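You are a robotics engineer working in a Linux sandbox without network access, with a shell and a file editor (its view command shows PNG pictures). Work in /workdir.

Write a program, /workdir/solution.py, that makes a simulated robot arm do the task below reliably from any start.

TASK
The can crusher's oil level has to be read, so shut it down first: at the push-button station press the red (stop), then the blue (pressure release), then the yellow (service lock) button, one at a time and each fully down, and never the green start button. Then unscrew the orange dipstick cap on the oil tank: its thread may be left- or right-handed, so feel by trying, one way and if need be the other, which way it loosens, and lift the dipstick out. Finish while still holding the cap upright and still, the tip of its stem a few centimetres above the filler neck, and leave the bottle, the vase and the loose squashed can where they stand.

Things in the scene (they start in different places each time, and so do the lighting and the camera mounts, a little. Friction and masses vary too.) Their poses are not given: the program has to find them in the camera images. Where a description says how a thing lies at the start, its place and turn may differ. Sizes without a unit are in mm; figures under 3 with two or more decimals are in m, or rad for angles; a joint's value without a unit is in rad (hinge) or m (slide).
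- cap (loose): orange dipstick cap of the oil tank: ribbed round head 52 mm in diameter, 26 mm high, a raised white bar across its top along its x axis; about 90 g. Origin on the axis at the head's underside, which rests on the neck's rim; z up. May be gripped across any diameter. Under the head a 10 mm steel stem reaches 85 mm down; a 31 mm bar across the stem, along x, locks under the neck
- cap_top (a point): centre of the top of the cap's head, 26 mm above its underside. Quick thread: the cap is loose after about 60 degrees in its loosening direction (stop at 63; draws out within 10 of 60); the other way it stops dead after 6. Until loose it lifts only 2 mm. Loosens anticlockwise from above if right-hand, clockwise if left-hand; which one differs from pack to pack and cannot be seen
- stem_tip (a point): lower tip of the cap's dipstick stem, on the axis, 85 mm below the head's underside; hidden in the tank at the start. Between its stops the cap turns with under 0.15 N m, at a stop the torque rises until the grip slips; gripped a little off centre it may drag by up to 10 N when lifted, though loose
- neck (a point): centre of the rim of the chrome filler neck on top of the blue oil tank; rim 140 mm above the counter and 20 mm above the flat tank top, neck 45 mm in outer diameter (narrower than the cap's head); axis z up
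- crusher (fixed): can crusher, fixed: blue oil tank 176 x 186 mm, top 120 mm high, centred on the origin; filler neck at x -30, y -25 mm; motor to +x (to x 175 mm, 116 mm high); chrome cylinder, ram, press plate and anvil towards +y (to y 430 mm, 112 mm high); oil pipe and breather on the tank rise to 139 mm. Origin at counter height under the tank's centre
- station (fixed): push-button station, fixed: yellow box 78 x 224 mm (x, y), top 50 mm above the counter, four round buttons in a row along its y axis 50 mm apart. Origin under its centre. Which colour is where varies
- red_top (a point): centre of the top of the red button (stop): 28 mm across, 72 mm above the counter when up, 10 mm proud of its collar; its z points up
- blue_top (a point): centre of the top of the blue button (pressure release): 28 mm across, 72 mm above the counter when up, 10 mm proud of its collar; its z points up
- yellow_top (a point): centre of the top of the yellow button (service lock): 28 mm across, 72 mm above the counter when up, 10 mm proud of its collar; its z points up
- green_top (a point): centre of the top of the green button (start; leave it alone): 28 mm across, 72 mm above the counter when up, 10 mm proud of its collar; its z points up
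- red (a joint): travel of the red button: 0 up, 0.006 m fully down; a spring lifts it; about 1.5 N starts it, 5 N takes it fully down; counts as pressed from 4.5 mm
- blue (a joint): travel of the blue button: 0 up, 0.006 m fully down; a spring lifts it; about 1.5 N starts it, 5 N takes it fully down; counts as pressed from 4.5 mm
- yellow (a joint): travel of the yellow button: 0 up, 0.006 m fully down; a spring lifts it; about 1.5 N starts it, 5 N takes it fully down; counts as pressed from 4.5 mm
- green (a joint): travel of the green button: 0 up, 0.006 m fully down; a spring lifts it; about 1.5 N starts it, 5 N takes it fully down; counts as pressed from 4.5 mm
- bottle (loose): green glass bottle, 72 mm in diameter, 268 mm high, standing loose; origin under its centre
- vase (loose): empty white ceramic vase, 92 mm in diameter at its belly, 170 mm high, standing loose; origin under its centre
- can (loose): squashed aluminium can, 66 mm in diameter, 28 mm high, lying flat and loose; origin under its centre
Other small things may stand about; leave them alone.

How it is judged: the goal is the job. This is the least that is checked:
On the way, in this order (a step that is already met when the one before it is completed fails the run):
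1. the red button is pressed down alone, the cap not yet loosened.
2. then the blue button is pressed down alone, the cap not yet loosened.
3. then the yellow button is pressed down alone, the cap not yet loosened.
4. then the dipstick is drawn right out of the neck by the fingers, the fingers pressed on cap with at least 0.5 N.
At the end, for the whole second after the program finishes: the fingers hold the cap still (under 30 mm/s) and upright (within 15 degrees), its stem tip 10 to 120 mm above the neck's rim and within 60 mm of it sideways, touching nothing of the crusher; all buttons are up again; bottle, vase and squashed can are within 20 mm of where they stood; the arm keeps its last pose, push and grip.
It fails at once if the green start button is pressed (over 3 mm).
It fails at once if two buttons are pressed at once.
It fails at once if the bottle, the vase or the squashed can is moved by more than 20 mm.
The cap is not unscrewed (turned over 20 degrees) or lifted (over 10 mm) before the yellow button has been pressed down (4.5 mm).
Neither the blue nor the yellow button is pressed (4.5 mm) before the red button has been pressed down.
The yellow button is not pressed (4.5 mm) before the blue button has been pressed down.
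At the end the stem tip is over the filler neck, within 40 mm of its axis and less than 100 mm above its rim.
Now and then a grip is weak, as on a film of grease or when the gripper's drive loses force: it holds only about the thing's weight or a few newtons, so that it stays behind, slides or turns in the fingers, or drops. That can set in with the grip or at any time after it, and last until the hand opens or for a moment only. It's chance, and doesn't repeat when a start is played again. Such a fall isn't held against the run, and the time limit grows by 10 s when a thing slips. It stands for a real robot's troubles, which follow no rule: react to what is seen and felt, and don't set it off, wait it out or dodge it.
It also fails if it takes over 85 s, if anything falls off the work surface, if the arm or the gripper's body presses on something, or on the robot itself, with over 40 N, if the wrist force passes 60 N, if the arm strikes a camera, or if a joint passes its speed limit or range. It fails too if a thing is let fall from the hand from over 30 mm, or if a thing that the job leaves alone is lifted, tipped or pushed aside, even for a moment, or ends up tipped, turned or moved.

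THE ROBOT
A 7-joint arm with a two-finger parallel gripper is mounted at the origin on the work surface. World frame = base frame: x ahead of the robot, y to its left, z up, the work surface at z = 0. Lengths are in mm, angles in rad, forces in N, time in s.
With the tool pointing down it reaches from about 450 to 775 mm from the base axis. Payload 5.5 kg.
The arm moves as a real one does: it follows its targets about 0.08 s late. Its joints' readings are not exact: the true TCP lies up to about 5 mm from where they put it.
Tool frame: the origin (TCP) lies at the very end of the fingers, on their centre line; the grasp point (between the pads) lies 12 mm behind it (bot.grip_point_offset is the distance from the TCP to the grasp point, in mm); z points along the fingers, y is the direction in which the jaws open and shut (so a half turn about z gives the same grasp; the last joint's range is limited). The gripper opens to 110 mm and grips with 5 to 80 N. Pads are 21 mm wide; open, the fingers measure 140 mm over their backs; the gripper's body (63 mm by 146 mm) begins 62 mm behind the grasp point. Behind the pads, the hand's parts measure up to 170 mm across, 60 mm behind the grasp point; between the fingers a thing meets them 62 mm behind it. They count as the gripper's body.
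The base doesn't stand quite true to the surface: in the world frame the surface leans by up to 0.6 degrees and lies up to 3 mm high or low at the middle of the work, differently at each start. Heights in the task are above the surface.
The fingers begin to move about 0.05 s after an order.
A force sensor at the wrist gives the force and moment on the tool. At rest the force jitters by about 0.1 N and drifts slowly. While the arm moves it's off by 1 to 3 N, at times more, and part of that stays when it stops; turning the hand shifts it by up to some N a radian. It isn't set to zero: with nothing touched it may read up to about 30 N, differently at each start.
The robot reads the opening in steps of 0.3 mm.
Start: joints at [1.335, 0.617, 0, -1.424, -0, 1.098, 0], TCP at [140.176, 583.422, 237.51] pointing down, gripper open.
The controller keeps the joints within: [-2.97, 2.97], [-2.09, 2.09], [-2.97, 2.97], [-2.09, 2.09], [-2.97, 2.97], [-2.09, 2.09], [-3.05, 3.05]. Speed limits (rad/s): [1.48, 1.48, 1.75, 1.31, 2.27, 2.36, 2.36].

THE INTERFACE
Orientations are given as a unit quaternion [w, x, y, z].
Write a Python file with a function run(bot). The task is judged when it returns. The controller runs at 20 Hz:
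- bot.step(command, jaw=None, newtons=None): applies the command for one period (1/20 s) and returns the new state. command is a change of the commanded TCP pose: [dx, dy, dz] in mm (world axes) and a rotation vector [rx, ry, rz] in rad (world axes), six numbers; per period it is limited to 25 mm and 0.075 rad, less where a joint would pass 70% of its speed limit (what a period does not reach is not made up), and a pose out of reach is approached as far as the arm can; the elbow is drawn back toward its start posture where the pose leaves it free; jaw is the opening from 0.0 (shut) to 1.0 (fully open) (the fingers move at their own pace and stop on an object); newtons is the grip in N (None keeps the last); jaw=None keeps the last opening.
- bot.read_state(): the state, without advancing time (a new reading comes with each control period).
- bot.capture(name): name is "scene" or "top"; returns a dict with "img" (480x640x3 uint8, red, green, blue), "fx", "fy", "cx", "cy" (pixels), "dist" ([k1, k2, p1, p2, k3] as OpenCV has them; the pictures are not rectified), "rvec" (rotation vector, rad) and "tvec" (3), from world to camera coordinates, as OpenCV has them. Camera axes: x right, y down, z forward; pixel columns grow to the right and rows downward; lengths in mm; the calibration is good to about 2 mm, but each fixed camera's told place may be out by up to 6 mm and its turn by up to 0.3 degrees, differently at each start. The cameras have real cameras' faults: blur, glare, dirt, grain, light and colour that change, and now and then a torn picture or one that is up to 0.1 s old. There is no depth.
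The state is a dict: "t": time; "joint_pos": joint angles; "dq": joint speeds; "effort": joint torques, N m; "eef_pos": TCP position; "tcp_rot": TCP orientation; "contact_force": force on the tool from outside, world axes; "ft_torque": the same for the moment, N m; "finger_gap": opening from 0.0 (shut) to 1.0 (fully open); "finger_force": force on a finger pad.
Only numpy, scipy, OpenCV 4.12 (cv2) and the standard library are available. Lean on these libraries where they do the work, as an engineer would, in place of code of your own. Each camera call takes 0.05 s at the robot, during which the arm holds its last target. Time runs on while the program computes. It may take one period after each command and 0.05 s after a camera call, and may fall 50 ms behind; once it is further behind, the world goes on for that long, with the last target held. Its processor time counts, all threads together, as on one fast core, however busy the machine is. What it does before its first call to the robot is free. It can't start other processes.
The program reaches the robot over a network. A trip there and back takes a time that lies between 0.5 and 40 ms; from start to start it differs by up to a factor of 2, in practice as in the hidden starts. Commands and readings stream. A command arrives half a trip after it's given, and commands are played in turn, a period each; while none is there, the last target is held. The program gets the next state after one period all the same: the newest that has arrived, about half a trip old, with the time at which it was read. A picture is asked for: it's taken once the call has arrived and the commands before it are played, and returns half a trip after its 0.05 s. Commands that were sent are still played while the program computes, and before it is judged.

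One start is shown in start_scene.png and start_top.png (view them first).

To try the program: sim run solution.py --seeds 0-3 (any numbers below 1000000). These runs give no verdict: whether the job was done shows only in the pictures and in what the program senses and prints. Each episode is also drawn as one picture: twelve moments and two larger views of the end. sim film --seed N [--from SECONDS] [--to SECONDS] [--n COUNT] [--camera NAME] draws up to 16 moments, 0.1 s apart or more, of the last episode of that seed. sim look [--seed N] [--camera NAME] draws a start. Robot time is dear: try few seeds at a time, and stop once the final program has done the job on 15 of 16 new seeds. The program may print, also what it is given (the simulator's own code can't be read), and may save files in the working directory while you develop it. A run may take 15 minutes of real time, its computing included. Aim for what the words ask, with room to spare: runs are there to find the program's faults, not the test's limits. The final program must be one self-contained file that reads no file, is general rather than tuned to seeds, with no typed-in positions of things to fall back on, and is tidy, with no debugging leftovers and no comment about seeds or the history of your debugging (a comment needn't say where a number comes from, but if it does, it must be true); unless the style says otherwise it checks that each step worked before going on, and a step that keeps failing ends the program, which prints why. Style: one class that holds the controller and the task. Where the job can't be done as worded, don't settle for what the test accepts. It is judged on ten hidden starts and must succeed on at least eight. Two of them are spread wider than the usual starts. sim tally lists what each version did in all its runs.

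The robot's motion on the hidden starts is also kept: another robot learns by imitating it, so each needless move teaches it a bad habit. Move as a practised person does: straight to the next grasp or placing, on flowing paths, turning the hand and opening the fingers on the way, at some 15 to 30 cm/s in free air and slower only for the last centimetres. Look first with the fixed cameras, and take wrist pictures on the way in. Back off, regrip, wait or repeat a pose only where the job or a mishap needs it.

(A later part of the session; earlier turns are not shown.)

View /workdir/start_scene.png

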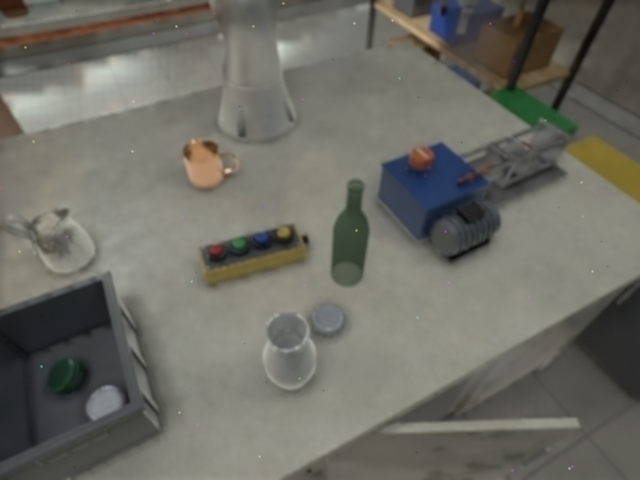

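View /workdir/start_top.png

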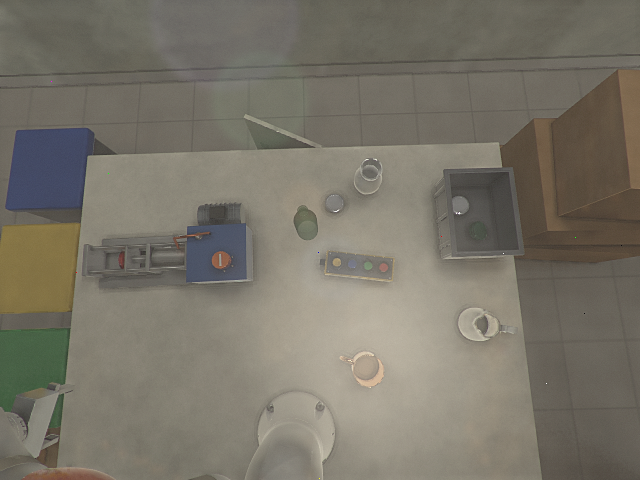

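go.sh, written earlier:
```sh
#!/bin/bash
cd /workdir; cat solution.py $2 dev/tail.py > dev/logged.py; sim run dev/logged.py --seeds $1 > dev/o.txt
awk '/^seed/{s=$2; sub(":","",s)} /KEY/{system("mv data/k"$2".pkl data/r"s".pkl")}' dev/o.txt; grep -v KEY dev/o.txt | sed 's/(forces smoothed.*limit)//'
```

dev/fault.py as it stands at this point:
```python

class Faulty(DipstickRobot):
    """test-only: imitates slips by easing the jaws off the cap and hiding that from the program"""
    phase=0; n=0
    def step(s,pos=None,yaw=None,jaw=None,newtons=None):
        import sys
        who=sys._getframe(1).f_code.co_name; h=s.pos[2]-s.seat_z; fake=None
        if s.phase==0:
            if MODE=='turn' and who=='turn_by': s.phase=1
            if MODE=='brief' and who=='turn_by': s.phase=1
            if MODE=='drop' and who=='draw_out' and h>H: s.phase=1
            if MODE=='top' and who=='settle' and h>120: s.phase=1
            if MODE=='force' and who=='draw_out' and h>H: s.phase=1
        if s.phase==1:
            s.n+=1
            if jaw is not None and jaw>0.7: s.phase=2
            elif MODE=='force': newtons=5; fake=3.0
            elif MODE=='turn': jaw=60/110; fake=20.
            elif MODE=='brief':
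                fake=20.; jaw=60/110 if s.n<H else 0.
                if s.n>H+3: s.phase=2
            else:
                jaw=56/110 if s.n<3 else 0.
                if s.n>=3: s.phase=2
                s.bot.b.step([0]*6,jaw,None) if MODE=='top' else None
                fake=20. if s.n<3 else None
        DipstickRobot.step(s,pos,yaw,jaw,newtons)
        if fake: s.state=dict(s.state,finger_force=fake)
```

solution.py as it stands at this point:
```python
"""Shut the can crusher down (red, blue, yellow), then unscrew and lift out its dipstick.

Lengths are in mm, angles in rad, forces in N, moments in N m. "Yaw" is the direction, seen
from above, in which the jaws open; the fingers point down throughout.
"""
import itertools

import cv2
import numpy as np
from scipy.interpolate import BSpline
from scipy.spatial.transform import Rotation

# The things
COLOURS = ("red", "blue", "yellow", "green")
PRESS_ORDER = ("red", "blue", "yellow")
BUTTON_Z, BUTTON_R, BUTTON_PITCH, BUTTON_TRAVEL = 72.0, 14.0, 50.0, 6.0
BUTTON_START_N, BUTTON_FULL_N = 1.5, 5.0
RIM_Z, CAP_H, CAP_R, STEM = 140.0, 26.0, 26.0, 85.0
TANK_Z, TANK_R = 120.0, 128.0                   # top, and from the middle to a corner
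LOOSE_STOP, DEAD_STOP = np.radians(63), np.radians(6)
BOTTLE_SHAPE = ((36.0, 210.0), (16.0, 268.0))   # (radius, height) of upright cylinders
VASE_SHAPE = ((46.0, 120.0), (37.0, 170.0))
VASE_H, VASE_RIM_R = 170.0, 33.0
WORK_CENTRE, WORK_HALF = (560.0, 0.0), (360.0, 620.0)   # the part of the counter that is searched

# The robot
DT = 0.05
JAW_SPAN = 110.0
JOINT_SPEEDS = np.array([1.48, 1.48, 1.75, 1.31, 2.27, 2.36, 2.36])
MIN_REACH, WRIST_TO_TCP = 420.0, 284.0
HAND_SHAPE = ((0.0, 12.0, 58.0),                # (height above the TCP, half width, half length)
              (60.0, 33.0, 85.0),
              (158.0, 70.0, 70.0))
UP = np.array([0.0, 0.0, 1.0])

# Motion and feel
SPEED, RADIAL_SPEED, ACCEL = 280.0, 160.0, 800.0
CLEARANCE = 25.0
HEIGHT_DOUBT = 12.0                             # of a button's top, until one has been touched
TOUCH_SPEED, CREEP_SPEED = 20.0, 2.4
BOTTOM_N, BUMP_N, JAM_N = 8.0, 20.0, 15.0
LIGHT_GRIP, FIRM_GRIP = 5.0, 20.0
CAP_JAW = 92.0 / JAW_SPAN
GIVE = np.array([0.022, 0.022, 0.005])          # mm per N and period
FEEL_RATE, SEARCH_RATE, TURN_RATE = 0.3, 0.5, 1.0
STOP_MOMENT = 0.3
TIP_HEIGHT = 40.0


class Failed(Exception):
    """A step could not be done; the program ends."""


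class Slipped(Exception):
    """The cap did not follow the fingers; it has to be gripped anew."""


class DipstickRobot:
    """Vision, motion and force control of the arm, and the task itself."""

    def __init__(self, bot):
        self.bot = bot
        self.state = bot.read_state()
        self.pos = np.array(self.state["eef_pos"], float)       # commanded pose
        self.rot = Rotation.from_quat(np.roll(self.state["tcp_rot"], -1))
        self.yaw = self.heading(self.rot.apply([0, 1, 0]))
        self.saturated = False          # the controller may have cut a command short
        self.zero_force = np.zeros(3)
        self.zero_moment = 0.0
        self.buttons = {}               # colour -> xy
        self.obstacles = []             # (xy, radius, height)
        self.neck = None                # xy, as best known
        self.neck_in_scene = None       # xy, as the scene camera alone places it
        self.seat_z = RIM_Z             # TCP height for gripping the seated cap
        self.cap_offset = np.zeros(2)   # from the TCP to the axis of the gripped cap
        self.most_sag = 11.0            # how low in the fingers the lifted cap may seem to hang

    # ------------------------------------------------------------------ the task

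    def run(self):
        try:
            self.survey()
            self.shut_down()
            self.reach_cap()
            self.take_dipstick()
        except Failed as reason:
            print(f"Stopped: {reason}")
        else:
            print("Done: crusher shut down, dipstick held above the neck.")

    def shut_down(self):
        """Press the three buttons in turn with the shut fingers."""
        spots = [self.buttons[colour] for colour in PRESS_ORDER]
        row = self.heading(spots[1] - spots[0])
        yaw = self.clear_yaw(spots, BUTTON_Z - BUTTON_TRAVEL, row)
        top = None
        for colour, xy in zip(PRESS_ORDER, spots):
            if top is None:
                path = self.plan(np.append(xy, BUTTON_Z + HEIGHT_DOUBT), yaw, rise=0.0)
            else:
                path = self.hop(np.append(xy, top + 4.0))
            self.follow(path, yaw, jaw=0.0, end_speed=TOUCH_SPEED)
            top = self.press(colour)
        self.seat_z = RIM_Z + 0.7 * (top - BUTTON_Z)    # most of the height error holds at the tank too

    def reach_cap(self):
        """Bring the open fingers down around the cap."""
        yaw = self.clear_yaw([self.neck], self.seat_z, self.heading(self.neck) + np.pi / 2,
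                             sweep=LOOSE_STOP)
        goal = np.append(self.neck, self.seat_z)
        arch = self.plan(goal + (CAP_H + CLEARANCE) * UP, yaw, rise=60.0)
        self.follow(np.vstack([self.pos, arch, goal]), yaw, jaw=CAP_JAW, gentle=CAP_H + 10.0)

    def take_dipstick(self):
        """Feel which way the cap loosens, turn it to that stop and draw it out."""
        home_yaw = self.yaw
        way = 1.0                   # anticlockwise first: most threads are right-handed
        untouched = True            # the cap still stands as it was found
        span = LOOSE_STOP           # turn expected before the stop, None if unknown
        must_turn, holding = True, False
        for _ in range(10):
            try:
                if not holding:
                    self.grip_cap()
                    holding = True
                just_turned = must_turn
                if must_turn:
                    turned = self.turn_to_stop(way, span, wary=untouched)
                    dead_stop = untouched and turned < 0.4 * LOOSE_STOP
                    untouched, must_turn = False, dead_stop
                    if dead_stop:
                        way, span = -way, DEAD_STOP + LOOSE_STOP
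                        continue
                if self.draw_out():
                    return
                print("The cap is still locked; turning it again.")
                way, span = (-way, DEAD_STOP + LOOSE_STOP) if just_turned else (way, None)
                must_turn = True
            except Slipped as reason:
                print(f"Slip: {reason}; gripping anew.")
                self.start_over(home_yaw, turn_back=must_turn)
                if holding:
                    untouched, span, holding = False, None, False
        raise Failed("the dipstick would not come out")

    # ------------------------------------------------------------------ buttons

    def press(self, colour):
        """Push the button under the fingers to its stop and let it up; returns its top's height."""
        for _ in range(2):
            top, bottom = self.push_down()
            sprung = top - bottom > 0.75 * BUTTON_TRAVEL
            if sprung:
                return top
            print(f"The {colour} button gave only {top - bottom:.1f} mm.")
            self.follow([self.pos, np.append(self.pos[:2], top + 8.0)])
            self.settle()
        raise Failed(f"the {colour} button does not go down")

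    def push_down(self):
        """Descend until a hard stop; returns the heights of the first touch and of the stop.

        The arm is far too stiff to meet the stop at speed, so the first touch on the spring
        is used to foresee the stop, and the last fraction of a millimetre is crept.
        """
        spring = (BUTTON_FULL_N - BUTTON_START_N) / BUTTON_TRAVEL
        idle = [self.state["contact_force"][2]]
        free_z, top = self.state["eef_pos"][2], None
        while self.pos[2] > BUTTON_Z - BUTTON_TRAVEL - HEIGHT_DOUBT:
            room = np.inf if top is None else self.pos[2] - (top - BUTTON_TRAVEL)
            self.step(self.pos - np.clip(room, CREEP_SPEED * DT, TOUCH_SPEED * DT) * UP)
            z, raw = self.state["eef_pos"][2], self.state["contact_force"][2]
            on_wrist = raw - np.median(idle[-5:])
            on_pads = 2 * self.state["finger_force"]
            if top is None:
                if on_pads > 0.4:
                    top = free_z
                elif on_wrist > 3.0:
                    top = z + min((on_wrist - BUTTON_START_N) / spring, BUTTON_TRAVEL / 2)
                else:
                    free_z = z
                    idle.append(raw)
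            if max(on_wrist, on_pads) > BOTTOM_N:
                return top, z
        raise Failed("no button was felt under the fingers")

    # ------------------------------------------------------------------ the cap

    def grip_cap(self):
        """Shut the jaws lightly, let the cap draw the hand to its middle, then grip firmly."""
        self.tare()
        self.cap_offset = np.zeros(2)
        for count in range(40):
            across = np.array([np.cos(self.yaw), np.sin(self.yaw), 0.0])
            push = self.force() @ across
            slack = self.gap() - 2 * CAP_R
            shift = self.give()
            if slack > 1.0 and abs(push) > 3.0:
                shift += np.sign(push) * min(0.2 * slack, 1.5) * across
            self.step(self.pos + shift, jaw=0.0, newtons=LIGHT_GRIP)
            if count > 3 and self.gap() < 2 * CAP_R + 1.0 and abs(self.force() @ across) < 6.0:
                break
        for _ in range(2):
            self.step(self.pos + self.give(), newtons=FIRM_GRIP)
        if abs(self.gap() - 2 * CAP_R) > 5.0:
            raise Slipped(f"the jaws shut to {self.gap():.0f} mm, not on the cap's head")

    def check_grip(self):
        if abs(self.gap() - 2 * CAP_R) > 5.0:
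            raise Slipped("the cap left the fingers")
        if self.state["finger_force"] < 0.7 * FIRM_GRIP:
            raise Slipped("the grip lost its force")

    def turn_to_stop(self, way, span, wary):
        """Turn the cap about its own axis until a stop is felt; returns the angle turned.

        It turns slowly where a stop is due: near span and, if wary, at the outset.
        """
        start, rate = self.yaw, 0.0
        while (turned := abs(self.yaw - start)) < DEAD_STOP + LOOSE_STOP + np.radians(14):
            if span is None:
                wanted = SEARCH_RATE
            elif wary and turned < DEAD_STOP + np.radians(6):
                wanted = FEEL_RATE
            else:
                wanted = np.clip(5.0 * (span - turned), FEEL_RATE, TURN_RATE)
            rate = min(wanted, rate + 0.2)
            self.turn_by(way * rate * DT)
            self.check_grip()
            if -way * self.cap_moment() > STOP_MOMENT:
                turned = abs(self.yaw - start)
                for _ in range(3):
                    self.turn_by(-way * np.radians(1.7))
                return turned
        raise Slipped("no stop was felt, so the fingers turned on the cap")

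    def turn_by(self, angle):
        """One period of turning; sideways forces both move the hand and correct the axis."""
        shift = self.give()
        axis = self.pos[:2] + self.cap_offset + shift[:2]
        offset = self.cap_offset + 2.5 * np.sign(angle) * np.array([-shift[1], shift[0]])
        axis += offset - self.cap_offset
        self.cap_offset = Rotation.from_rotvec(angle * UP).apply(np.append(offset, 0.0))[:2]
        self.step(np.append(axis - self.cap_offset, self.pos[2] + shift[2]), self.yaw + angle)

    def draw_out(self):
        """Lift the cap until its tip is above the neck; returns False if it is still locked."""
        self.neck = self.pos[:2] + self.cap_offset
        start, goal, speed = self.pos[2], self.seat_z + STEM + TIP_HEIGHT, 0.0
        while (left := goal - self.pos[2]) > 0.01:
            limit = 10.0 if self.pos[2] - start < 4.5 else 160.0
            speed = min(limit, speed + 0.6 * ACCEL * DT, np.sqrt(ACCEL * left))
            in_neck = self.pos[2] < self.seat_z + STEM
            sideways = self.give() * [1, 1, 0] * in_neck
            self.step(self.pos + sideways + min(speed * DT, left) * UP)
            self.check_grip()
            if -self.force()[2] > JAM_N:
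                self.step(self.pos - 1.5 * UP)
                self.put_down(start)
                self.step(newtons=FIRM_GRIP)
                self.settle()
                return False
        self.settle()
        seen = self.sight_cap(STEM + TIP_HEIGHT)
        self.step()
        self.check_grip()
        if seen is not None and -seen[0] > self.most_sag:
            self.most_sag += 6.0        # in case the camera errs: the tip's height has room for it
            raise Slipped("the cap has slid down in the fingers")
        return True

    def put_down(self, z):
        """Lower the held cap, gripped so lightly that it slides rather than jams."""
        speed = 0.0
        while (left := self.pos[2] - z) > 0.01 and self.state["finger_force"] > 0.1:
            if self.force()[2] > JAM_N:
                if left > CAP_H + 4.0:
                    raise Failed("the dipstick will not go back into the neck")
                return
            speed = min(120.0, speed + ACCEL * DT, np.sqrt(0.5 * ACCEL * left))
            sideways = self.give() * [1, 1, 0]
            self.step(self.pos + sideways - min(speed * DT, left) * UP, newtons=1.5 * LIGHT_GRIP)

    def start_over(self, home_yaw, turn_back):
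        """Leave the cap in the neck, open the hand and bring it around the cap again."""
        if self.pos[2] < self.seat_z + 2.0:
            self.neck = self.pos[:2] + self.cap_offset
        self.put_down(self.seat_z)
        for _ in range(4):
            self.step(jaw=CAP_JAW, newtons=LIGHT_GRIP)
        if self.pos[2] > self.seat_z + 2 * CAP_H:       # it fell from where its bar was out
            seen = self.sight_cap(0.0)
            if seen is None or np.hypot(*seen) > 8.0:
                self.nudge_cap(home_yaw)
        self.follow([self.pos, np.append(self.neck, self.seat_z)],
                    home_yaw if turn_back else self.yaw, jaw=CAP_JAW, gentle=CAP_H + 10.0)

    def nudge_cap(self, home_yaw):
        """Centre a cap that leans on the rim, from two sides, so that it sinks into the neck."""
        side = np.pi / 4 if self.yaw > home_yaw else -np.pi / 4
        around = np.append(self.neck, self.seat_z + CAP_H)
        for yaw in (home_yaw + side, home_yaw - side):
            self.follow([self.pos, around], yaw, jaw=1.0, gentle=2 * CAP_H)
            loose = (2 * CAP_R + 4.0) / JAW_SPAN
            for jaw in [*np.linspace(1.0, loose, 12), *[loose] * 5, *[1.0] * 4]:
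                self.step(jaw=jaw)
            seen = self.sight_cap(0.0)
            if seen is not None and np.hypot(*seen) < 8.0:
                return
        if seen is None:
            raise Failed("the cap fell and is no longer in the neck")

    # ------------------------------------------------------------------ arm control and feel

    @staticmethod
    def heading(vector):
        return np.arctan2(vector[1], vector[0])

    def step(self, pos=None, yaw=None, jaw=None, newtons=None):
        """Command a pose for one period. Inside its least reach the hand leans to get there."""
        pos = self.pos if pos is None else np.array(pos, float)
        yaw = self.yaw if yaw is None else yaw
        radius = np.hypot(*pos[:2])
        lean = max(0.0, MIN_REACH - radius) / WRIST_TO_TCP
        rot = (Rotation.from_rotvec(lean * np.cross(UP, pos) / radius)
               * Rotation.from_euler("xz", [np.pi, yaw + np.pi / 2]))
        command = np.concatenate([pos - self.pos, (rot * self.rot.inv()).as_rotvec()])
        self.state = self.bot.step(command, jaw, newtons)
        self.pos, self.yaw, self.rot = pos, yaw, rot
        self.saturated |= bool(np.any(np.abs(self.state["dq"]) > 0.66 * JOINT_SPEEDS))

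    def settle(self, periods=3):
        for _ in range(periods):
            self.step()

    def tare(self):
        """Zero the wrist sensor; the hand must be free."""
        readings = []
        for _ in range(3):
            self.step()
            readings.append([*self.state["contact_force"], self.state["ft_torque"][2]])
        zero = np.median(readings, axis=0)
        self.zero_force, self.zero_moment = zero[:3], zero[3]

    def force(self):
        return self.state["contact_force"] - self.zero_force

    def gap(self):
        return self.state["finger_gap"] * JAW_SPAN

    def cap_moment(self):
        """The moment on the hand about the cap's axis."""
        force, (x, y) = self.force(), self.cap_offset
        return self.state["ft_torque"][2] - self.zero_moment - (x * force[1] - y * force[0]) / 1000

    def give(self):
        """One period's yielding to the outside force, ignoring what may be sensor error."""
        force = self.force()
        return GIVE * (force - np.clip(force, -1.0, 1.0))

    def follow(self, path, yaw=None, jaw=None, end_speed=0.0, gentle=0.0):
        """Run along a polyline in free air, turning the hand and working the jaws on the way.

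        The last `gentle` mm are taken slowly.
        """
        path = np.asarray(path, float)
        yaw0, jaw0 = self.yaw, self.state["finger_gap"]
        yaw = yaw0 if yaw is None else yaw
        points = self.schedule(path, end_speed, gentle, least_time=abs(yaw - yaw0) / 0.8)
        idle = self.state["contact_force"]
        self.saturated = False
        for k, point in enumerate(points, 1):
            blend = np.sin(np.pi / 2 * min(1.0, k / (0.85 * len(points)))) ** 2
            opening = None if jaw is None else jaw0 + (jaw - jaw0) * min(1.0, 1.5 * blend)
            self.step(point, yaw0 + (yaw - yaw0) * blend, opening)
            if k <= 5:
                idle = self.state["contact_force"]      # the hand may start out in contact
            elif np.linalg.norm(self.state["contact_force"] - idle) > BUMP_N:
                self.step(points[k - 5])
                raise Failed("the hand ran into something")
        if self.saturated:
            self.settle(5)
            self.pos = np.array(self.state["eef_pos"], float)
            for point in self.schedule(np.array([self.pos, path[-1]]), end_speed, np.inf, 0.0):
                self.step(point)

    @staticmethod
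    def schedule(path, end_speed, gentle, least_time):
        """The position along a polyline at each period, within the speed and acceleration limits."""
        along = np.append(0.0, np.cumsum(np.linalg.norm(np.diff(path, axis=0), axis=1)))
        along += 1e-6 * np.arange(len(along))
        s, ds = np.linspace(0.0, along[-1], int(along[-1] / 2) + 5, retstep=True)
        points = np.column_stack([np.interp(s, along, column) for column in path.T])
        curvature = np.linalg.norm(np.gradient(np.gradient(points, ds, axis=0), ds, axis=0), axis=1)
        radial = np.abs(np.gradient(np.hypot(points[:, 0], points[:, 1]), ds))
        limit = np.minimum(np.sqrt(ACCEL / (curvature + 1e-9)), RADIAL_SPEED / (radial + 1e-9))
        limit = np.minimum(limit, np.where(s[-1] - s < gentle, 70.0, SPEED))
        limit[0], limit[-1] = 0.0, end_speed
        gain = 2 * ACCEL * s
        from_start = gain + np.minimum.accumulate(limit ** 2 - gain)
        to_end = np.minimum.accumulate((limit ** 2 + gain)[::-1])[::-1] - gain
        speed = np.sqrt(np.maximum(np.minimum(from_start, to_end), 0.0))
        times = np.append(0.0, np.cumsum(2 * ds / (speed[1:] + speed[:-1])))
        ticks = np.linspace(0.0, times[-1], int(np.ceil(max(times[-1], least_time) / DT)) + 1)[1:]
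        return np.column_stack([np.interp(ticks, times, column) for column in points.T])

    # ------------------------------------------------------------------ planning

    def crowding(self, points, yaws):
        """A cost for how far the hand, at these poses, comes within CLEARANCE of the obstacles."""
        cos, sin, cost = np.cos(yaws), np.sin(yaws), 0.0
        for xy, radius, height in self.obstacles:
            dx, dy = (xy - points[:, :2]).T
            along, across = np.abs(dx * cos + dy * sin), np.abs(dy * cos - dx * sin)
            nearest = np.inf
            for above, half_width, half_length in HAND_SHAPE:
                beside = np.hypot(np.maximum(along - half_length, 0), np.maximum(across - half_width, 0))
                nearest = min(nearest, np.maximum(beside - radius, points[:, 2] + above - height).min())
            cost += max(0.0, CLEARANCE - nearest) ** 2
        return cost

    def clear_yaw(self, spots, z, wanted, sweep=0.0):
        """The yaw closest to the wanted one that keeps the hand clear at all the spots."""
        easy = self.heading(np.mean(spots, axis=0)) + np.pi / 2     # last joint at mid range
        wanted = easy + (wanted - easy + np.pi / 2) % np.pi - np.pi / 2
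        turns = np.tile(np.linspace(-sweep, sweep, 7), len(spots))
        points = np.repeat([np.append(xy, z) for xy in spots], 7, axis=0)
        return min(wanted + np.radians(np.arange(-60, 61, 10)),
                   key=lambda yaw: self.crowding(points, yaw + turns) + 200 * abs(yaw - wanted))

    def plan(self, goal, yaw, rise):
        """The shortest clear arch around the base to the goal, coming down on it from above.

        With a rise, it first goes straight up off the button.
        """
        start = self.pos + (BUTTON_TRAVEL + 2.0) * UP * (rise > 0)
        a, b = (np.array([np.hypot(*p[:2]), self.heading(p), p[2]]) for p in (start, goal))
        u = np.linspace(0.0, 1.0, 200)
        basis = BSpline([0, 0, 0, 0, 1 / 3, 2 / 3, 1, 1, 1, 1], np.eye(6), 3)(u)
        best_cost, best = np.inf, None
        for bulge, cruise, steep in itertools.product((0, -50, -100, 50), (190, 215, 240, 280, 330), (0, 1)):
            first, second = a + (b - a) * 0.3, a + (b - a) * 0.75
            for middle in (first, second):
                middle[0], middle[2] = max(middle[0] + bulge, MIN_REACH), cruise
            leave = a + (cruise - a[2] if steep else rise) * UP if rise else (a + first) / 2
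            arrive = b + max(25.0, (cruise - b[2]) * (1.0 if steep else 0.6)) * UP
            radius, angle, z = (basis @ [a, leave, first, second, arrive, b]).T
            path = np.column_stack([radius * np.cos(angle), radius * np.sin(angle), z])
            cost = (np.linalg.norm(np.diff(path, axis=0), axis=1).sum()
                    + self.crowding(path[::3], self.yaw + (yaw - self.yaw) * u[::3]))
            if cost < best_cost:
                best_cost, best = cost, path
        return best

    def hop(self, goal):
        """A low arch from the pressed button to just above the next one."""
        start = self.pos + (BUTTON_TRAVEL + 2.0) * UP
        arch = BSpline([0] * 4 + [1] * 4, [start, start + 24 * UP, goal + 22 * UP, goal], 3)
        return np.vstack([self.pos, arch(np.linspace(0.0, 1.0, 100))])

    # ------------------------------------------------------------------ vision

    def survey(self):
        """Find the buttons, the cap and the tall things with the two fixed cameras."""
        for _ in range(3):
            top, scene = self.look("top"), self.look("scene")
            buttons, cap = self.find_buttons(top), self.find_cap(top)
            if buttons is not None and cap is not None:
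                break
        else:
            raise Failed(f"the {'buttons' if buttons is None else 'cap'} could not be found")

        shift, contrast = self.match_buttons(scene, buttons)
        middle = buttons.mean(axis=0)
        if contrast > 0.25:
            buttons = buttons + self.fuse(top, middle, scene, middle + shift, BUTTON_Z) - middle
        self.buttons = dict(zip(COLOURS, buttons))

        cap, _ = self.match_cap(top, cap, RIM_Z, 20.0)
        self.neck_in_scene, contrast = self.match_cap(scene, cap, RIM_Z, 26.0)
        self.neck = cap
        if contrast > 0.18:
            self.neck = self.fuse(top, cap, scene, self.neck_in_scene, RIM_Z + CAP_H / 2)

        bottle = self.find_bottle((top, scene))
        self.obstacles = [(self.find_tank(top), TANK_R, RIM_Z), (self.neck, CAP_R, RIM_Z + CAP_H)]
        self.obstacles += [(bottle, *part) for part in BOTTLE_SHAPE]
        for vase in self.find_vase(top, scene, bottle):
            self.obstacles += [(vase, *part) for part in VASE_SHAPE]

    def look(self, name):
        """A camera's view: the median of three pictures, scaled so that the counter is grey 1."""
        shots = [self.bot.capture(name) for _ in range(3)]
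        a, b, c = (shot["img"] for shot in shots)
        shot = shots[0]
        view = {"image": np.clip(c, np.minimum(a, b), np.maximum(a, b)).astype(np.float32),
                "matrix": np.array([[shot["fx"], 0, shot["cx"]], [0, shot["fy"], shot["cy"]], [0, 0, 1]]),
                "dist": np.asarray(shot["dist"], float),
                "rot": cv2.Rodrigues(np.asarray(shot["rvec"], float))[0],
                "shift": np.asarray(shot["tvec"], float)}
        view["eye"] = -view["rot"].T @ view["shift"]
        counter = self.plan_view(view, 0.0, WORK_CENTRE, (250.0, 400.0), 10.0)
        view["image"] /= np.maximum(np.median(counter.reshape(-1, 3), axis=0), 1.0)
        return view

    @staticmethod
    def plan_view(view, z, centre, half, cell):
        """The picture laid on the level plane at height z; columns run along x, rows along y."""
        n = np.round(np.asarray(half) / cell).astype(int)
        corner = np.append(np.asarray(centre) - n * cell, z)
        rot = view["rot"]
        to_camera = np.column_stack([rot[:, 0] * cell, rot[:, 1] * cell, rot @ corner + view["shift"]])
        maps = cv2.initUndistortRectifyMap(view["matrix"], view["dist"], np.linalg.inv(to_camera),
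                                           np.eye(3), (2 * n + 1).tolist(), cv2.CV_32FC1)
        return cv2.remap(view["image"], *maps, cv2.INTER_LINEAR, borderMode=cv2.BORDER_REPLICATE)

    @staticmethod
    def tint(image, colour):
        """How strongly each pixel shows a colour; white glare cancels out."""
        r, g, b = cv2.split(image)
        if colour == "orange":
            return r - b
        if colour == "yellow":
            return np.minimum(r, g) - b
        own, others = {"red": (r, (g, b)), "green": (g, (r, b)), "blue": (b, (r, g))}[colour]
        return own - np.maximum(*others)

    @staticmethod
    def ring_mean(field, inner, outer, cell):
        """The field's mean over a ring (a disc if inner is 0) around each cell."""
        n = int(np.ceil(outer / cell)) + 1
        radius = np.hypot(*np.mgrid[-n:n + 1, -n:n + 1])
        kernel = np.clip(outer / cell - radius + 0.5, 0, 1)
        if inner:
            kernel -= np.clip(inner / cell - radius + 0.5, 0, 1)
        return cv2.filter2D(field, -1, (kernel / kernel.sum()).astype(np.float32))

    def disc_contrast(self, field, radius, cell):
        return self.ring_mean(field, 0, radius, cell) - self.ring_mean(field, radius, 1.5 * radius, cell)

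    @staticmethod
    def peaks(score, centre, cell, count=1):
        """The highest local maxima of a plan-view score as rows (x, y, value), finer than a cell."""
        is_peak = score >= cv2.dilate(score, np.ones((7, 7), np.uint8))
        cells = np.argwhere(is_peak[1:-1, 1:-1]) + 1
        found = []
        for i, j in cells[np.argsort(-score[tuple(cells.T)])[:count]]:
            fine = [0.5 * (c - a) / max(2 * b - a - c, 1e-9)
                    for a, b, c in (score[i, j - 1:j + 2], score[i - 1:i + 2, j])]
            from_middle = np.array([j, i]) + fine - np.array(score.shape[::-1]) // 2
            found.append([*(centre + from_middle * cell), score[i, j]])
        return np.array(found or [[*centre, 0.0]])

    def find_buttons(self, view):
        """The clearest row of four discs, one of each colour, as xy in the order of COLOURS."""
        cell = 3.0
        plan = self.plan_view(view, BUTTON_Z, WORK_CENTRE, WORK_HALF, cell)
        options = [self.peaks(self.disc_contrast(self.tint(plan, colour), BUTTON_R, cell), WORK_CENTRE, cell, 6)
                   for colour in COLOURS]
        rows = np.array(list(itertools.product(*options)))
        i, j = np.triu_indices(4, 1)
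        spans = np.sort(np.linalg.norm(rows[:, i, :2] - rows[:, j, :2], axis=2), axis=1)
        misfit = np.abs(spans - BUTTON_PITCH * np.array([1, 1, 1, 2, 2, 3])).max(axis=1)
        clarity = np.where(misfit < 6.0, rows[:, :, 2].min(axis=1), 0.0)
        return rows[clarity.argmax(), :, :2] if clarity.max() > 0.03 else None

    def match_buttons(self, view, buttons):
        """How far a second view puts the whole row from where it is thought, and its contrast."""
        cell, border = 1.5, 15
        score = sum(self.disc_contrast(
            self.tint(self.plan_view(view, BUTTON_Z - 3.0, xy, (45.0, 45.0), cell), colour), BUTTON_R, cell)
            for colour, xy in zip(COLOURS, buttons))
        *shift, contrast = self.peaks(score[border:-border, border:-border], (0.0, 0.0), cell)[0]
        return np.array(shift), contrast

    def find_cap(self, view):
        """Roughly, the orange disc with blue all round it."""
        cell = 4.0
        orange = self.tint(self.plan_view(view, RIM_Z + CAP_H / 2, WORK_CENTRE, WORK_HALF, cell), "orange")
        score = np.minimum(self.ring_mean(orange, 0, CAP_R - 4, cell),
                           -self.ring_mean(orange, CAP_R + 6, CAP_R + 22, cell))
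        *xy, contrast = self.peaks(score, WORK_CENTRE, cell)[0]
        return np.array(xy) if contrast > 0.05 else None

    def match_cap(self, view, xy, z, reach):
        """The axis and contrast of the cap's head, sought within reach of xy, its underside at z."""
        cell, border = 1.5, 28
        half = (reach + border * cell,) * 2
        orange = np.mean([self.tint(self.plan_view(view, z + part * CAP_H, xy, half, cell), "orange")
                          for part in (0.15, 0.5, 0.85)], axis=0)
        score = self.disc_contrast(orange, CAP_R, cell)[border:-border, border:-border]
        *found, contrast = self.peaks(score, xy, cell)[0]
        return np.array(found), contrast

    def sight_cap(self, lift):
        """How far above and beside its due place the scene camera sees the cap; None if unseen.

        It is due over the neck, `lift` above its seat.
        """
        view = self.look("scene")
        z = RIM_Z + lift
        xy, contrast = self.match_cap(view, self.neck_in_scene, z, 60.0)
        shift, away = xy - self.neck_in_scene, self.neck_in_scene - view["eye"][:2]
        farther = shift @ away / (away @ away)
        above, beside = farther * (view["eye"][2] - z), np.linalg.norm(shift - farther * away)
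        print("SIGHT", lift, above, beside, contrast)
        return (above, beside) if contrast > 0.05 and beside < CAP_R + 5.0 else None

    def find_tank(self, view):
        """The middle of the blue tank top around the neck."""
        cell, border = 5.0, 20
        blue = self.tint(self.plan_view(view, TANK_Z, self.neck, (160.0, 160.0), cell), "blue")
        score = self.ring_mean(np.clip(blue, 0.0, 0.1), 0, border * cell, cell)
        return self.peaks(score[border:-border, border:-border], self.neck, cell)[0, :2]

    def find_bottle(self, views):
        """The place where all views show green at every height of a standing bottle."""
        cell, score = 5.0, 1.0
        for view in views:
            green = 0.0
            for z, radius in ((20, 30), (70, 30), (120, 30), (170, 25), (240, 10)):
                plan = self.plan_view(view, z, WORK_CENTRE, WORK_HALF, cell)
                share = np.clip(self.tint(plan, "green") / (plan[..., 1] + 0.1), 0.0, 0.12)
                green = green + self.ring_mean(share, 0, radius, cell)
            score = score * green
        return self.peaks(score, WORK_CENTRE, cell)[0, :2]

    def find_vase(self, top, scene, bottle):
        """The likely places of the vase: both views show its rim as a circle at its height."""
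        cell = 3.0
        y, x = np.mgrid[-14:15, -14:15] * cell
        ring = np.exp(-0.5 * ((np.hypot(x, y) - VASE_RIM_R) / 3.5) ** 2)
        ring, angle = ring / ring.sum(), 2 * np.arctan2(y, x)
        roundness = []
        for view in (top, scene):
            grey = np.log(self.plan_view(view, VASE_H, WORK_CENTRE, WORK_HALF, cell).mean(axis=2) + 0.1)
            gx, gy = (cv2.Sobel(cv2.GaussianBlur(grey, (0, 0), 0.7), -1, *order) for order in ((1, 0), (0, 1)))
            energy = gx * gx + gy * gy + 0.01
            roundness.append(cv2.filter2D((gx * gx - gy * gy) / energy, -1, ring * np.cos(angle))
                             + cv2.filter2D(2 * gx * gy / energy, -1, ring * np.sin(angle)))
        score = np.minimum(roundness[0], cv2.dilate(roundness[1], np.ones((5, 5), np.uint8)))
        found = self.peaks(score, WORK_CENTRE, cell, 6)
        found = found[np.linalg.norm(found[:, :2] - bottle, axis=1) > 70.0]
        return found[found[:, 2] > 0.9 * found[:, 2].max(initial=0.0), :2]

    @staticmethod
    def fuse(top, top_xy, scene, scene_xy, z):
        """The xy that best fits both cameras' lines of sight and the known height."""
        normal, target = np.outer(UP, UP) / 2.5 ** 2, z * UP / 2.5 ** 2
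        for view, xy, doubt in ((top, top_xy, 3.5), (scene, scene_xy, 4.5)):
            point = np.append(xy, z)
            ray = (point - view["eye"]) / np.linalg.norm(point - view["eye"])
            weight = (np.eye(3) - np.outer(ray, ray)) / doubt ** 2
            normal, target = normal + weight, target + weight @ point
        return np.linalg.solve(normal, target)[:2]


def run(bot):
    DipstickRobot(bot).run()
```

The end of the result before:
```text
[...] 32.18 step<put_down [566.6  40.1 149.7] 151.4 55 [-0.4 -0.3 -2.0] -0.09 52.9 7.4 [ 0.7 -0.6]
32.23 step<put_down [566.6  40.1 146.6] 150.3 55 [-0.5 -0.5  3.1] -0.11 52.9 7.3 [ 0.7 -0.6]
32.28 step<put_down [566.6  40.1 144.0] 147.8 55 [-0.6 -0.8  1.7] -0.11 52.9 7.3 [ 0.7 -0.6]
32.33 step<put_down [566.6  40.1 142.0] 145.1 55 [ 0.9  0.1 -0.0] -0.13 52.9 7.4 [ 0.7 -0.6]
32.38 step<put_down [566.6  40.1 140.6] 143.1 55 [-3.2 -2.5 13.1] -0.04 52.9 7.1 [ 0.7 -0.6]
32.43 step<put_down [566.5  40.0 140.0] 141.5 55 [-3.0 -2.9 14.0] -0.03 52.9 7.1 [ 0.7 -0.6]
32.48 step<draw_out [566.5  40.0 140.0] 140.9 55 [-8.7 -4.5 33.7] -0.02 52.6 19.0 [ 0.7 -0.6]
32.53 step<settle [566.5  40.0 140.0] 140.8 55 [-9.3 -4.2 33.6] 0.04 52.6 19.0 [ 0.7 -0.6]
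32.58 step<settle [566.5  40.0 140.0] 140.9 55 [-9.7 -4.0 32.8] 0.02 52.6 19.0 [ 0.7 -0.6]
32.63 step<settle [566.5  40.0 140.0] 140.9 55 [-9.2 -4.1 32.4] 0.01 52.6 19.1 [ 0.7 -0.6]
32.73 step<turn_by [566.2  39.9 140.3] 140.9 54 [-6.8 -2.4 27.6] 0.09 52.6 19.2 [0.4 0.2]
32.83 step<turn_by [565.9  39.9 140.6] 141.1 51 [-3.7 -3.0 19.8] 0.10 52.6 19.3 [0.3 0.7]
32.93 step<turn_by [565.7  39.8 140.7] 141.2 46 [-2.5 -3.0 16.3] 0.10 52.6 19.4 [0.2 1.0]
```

```bash
cd /workdir; python3 - <<'E'
s=open('solution.py').read()
def rep(a,b):
    global s
    assert s.count(a)==1,a; s=s.replace(a,b)
rep("STOP_MOMENT = 0.3","STOP_MOMENT = 0.35\nMOMENT_DRIFT = 1.0                              # per rad; a slower rise is the sensor, not a stop")
rep("8.0, 20.0, 15.0","8.0, 20.0, 16.0")
rep("self.most_sag = 11.0","self.most_sag = 12.0")
rep("""self.pos[2] + shift[2]), self.yaw + angle)
""","""self.pos[2] + shift[2]), self.yaw + angle)
        drift = MOMENT_DRIFT * abs(angle)
        self.zero_moment += np.clip(self.cap_moment(), -drift, drift)
""")
rep("""        axis = self.pos[:2] + self.cap_offset + shift[:2]
        offset = self.cap_offset + 2.5 * np.sign(angle) * np.array([-shift[1], shift[0]])
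        axis += offset - self.cap_offset
""","""        offset = self.cap_offset + 2.5 * np.sign(angle) * np.array([-shift[1], shift[0]])
        axis = self.pos[:2] + shift[:2] + offset
""")
rep("""                self.put_down(start)
                self.step(newtons=FIRM_GRIP)
                self.settle()
""","")
rep("""                must_turn = True
            except""","""                self.start_over(home_yaw, turn_back=False)
                must_turn, holding = True, False
            except""")
rep("self.put_down(self.seat_z)","self.put_down()")
rep("def put_down(self, z)","def put_down(self)")
rep("left := self.pos[2] - z)","left := self.pos[2] - self.seat_z)")
rep("""            if count > 3 and self.gap() < 2 * CAP_R + 1.0 and abs(self.force() @ across) < 6.0:
                break
""","")
rep("""            shift = self.give()
            if slack > 1.0 and abs(push) > 3.0:
""","""            if count > 3 and abs(push) < (6.0 if slack < 1.0 else 3.0):
                break
            shift = self.give()
            if slack > 1.0 and abs(push) > 3.0:
""")
rep("if count > 3 and abs(push)","if count > 4 and abs(push)")
rep("np.hypot(*seen) > 8.0","np.hypot(*seen) > 11.0")
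rep("np.hypot(*seen) < 8.0","np.hypot(*seen) < 11.0")
open('solution.py','w').write(s)
f=open('dev/fault.py').read()
f=f.replace("s.state=dict(s.state,finger_force=fake)","s.state=dict(s.state,finger_force=fake,finger_gap=51.5/110)")
open('dev/fault.py','w').write(f)
E
t(){ { echo; echo "MODE='$2'; H=$3"; cat dev/fault.py; } > dev/f.py; echo "=== $2 $3"; dev/go.sh $1 dev/f.py | grep -v drawn; }
t 10 brief 28; dev/go.sh 0-3 | grep -v drawn; dev/go.sh 6-7 | grep -v drawn
cat > dev/stats.py <<'E'
import pickle,numpy as np,sys
sys.path.insert(0,'/workdir'); import solution as S
np.set_printoptions(precision=1,suppress=True,linewidth=200,floatmode='fixed')
class B:
    def __init__(s,log,pics): s.st=log[0]; s.c={n:[c for a,i,c in pics if a==n] for n in('top','scene')}
    def capture(s,n): return s.c[n].pop(0)
    def read_state(s): return s.st
E=[]
for sd in sys.argv[1:]:
    log,pics,d=pickle.load(open(f'data/r{sd}.pkl','rb'))
    r=S.DipstickRobot(B(log,pics)); r.survey(); r2=S.DipstickRobot(B(log,pics)); top=r2.look('top'); ct=r2.match_cap(top,r2.find_cap(top),140,20)[0]
    pr=[]; cur=[]
    for s in log:
        if 'push_down' in s['tag']: cur.append(s)
        elif cur:
            z=[x['eef_pos'][2] for x in cur if x['finger_force']>0]; pr.append((z[0],z[0]-z[-1],len(cur))); cur=[]
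    T=[s for s in log if 'turn_by' in s['tag']]; L=[s for s in log if 'draw_out' in s['tag']]
    e=np.r_[r.neck-d['neck'],ct-d['neck'],r.neck_in_scene-d['neck']]; E.append(e)
    print(sd,'err',e[:2],'off %.1f'%np.linalg.norm(d['cap_offset']),'top',np.array(pr)[:,0],'trav',np.array(pr)[:,1],[p[2] for p in pr],'turnF %.0f'%max(np.linalg.norm(s['contact_force']-s['zero']) for s in T),'liftF %.0f'%-min((s['contact_force']-s['zero'])[2] for s in L),'turn %.0f'%np.degrees(T[-1]['yaw']-T[0]['yaw']),'M %.2f'%max(abs(s['ft_torque'][2]-s['zm']) for s in T))
print(np.mean(E,0),np.std(E,0))
E
python3 dev/stats.py 0 1 2 3 4 5 6 7 8 9 10 11 12 13 14 15 16 17 18 19 20 21 22
```

```text
=== brief 28
seed 10: ran (20.47 s, 0.07 s of it while the program computed)
  peaks : {'wrist_N': 24.52, 'joint_speed': 0.39}
  printed:
    The cap is still locked; turning it again.
    SIGHT 125.0 -2.1768626513067035 7.9699232811906136 0.17570215463638306
    Done: crusher shut down, dipstick held above the neck.
1 run
seed 0: ran (18.84 s, 0.07 s of it while the program computed)
  peaks : {'wrist_N': 12.87, 'joint_speed': 0.38}
  printed:
    SIGHT 125.0 -6.012524483017242 2.9175982055860965 0.21296533942222595
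    Done: crusher shut down, dipstick held above the neck.
seed 1: ran (19.47 s, 0.07 s of it while the program computed)
  peaks : {'wrist_N': 10.97, 'joint_speed': 0.43}
  printed:
    SIGHT 125.0 3.241969346175491 4.418725010997165 0.22477713227272034
    Done: crusher shut down, dipstick held above the neck.
seed 2: ran (17.38 s, 0.07 s of it while the program computed)
  peaks : {'wrist_N': 13.45, 'joint_speed': 0.44}
  printed:
    SIGHT 125.0 -3.0625987354237454 0.07278291573376801 0.21465392410755157
    Done: crusher shut down, dipstick held above the neck.
seed 3: ran (19.34 s, 0.08 s of it while the program computed)
  peaks : {'wrist_N': 10.66, 'joint_speed': 0.42}
  printed:
    SIGHT 125.0 -4.545411432464996 17.09145659017121 0.14089688658714294
    Done: crusher shut down, dipstick held above the neck.
4 run
seed 6: ran (18.68 s, 0.07 s of it while the program computed)
  peaks : {'wrist_N': 11.38, 'joint_speed': 0.46}
  printed:
    SIGHT 125.0 -2.438743064870735 1.0292659204740136 0.2688882052898407
    Done: crusher shut down, dipstick held above the neck.
seed 7: ran (18.32 s, 0.07 s of it while the program computed)
  peaks : {'wrist_N': 11.42, 'joint_speed': 0.46}
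  printed:
    SIGHT 125.0 -0.05620725781697998 1.2343809832692183 0.1677922159433365
    Done: crusher shut down, dipstick held above the neck.
2 run
0 err [0.7 3.5] off 0.7 top [72.4 71.7 72.1] trav [6.1 5.8 5.7] [29, 21, 18] turnF 7 liftF 2 turn -63 M 0.61
1 err [-3.5  9.8] off 2.1 top [73.4 72.8 73.1] trav [6.1 5.7 6.0] [27, 20, 21] turnF 8 liftF 3 turn -60 M 0.62
2 err [4.6 4.4] off 5.6 top [69.4 68.8 70.1] trav [5.2 5.4 5.8] [24, 17, 18] turnF 15 liftF 3 turn -64 M 0.63
3 err [0.8 0.8] off 0.8 top [65.4 65.8 66.1] trav [5.6 5.6 6.1] [32, 17, 22] turnF 8 liftF 3 turn 65 M 0.57
4 err [-5.1  4.4] off 3.6 top [75.4 75.7 75.1] trav [5.6 6.1 5.5] [21, 21, 17] turnF 10 liftF 3 turn -62 M 0.52
5 err [-0.7  0.4] off 0.4 top [69.4 69.8 69.1] trav [5.3 5.3 5.6] [24, 14, 18] turnF 4 liftF 2 turn 62 M 0.43
6 err [-2.7  2.8] off 2.7 top [73.4 73.8 74.1] trav [5.6 5.7 5.9] [24, 18, 20] turnF 7 liftF 3 turn -64 M 0.55
7 err [-3.1  3.4] off 1.6 top [70.4 70.8 70.1] trav [6.0 5.6 5.4] [30, 17, 17] turnF 9 liftF 3 turn -64 M 0.58
8 err [2.8 3.4] off 3.8 top [71.4 71.7 71.1] trav [5.3 5.8 5.2] [23, 19, 15] turnF 18 liftF 3 turn 62 M 0.54
9 err [4.7 6.9] off 6.7 top [72.4 71.8 72.1] trav [5.8 5.5 5.5] [26, 17, 16] turnF 21 liftF 2 turn 62 M 0.62
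10 err [1.1 3.5] off 1.7 top [72.4 71.8 72.1] trav [6.1 5.4 5.7] [29, 17, 18] turnF 7 liftF 24 turn -14 M 0.75
11 err [-8.5 -0.7] off 8.1 top [68.4 68.8 68.1] trav [5.4 5.6 5.4] [27, 18, 17] turnF 10 liftF 3 turn 62 M 0.45
12 err [0.5 7.0] off 3.0 top [72.4 71.8 72.1] trav [5.8 5.4 6.1] [26, 17, 21] turnF 13 liftF 3 turn 62 M 0.50
13 err [-0.1  4.1] off 0.5 top [70.4 70.7 70.1] trav [5.6 6.1 5.3] [27, 22, 16] turnF 3 liftF 3 turn 65 M 0.31
14 err [-4.7  8.4] off 1.2 top [70.4 70.7 71.1] trav [5.6 5.7 6.2] [26, 18, 15] turnF 11 liftF 23 turn -61 M 0.66
15 err [-2.5  5.5] off 0.4 top [67.4 67.7 67.1] trav [6.1 5.8 5.6] [34, 19, 18] turnF 3 liftF 3 turn 1 M 0.89
16 err [-2.3  1.3] off 0.0 top [74.4 74.7 74.1] trav [5.9 5.8 5.7] [25, 19, 19] turnF 9 liftF 3 turn -60 M 0.46
17 err [-5.4  6.6] off 0.8 top [69.4 70.7 70.1] trav [5.5 5.8 5.6] [27, 18, 18] turnF 33 liftF 37 turn -71 M 0.88
18 err [2.0 4.3] off 0.0 top [71.4 71.7 71.1] trav [6.0 5.9 5.4] [29, 20, 17] turnF 13 liftF 3 turn 61 M 0.55
19 err [-1.2  5.5] off 0.0 top [69.4 68.8 69.1] trav [5.9 5.7 5.5] [31, 20, 17] turnF 4 liftF 3 turn 61 M 0.83
20 err [0.1 0.2] off 0.0 top [72.4 71.8 72.1] trav [5.7 5.9 5.9] [26, 21, 20] turnF 3 liftF 3 turn 64 M 0.54
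21 err [1.3 7.0] off 0.0 top [75.4 74.8 74.1] trav [6.0 5.7 5.3] [25, 19, 16] turnF 10 liftF 2 turn 62 M 0.49
22 err [-2.5 -0.0] off 0.0 top [70.4 70.7 71.1] trav [5.8 5.9 6.2] [28, 21, 23] turnF 5 liftF 7 turn 62 M 0.49
[-1.0  4.0 -0.3  4.6 -1.9  3.3] [3.2 2.8 4.1 3.3 6.7 5.1]
```

```bash
cd /workdir; cp solution.py dev/keep.py; for p in "0.15, 0.5, 0.85" "0.4, 0.7, 1.0" "0.7, 1.0" "1.0,"; do sed "s/(0.15, 0.5, 0.85)/($p)/" dev/keep.py > solution.py; echo $p; python3 dev/stats.py $(seq 0 22) | tail -1; done; cp dev/keep.py solution.py
```

```text
0.15, 0.5, 0.85
[-1.0  4.0 -0.3  4.6 -1.9  3.3] [3.2 2.8 4.1 3.3 6.7 5.1]
0.4, 0.7, 1.0
[-0.7  2.8 -1.0  3.5  2.7 -0.8] [3.2 2.8 4.1 3.3 7.0 5.4]
0.7, 1.0
[-0.4  1.9 -1.5  2.8  6.0 -3.5] [3.4 2.8 4.1 3.3 7.6 6.0]
1.0,
[-0.4  1.1 -2.0  2.1  6.9 -4.5] [3.3 2.9 4.1 3.3 6.5 6.0]
```

```bash
cd /workdir; python3 - <<'E'
s=open('solution.py').read()
def rep(a,b):
    global s
    assert s.count(a)==1,a; s=s.replace(a,b)
rep('        print("SIGHT", lift, above, beside, contrast)\n','')
rep("self.match_cap(top, cap, RIM_Z, 20.0)","self.match_cap(top, cap, RIM_Z + FACE_LEVELS, 20.0)")
rep("self.match_cap(scene, cap, RIM_Z, 26.0)","self.match_cap(scene, cap, RIM_Z + SIDE_LEVELS, 26.0)")
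rep("self.match_cap(view, self.neck_in_scene, z, 60.0)","self.match_cap(view, self.neck_in_scene, z + SIDE_LEVELS, 60.0)")
rep('''def match_cap(self, view, xy, z, reach):
        """The axis and contrast of the cap's head, sought within reach of xy, its underside at z."""''','''def match_cap(self, view, xy, heights, reach):
        """The axis and contrast of the cap's head, sought within reach of xy as discs at these heights."""''')
rep('''self.plan_view(view, z + part * CAP_H, xy, half, cell), "orange")
                          for part in (0.15, 0.5, 0.85)], axis=0)''','''self.plan_view(view, z, xy, half, cell), "orange") for z in heights], axis=0)''')
rep("TANK_Z, TANK_R =","FACE_LEVELS = CAP_H * np.array([1.0])           # what of the head shows from above,\nSIDE_LEVELS = CAP_H * np.array([0.3, 0.6, 0.9])  # and at a slant\nTANK_Z, TANK_R =")
rep("elif on_wrist > 3.0:","elif on_wrist > 3.0 and len(idle) > 2:")
rep("if max(on_wrist, on_pads) > BOTTOM_N:","if top is not None and max(on_wrist, on_pads) > BOTTOM_N:")
open('solution.py','w').write(s)
E
sed -i 's/r2.find_cap(top),140,20/r2.find_cap(top),[166],20/' dev/stats.py; python3 dev/stats.py $(seq 0 22) | tail -1
cat > dev/plan_test.py <<'E'
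import sys,pickle,numpy as np
sys.path.insert(0,'/workdir'); import solution as S
st=pickle.load(open('data/s0.pkl','rb'))[0]
class B:
    def read_state(s): return st
rng=np.random.default_rng(0); out=[]
def clear(r,p,y):
    S.CLEARANCE=100; o=r.obstacles; c=[]
    for ob in o[2:]: r.obstacles=[ob]; c.append(100-r.crowding(p,y)**.5)
    r.obstacles=o; S.CLEARANCE=25; return min(c)
while len(out)<300:
    r=S.DipstickRobot(B()); c=np.array([rng.uniform(400,650),rng.uniform(-400,-180)]); a=np.pi/2+rng.uniform(-.6,.6)
    bs=[c+k*50*np.array([np.cos(a),np.sin(a)]) for k in rng.permutation([-1.5,-.5,.5,1.5])]
    n=np.array([rng.uniform(400,670),rng.uniform(0,260)]); b=np.array([rng.uniform(520,800),rng.uniform(-300,50)]); v=np.array([rng.uniform(550,800),rng.uniform(-450,-150)])
    if min(np.linalg.norm(x-b) for x in bs)<130 or min(np.linalg.norm(x-v) for x in bs)<110 or np.linalg.norm(n-b)<150 or np.linalg.norm(n-c)<330 or np.linalg.norm(n-v)<200: continue
    r.obstacles=[(n+[30,25],128,140),(n,26,166)]+[(b,*p) for p in S.BOTTLE_SHAPE]+[(v,*p) for p in S.VASE_SHAPE]
    y=r.clear_yaw(bs[:3],66,a); p=r.plan(np.append(bs[0],84),y,0); u=np.linspace(0,1,200); bl=np.sin(np.pi/2*np.minimum(1,u/.85))**2
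    c1=clear(r,p,r.yaw+(y-r.yaw)*bl); r.pos=np.append(bs[2],66); r.yaw=y
    y2=r.clear_yaw([n],140,r.heading(n)+np.pi/2,1.1); q=r.plan(np.append(n,191),y2,60); c2=clear(r,q,y+(y2-y)*bl)
    out.append((c1,c2,clear(r,np.array([[*x,66] for x in bs[:3]]),np.full(3,y))))
print(np.percentile(out,[0,1,5,50],axis=0).round())
E
python3 dev/plan_test.py
cat > dev/f.py <<'E'

class Faulty(DipstickRobot):
    def run(s):
        s.look('top')
        for g in ([360,120,230],[370,90,200]):
            s.follow(s.plan(np.array(g,float),1.7,0) if g[0]==360 else [s.pos,g],1.7); s.settle(); print(g,s.state['eef_pos'],s.state['joint_pos'],s.saturated)
E
dev/go.sh 13 dev/f.py
```

```text
[-1.7  2.1 -2.0  2.1  0.2  1.3] [3.3 2.8 4.1 3.3 6.8 5.3]
[[ 5. 12. 14.]
 [10. 15. 18.]
 [21. 21. 25.]
 [56. 56. 72.]]
seed 13: ran (4.7 s)
  peaks : {'wrist_N': 2.47, 'joint_speed': 0.4}
  printed:
    [360, 120, 230] [359.9682931  119.93145793 229.96496671] [ 0.67587242  0.2883083  -0.41037586 -1.9923971   0.12439695  1.03069426
      0.07157669] False
    [370, 90, 200] [369.98345891  89.90663526 199.97608601] [ 0.57984387  0.34276089 -0.4005194  -2.01890151  0.15370254  0.95002118
     -0.03622948] False
seed 13 drawn, picture: /workdir/pics/film_53_13.png
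1 run
```

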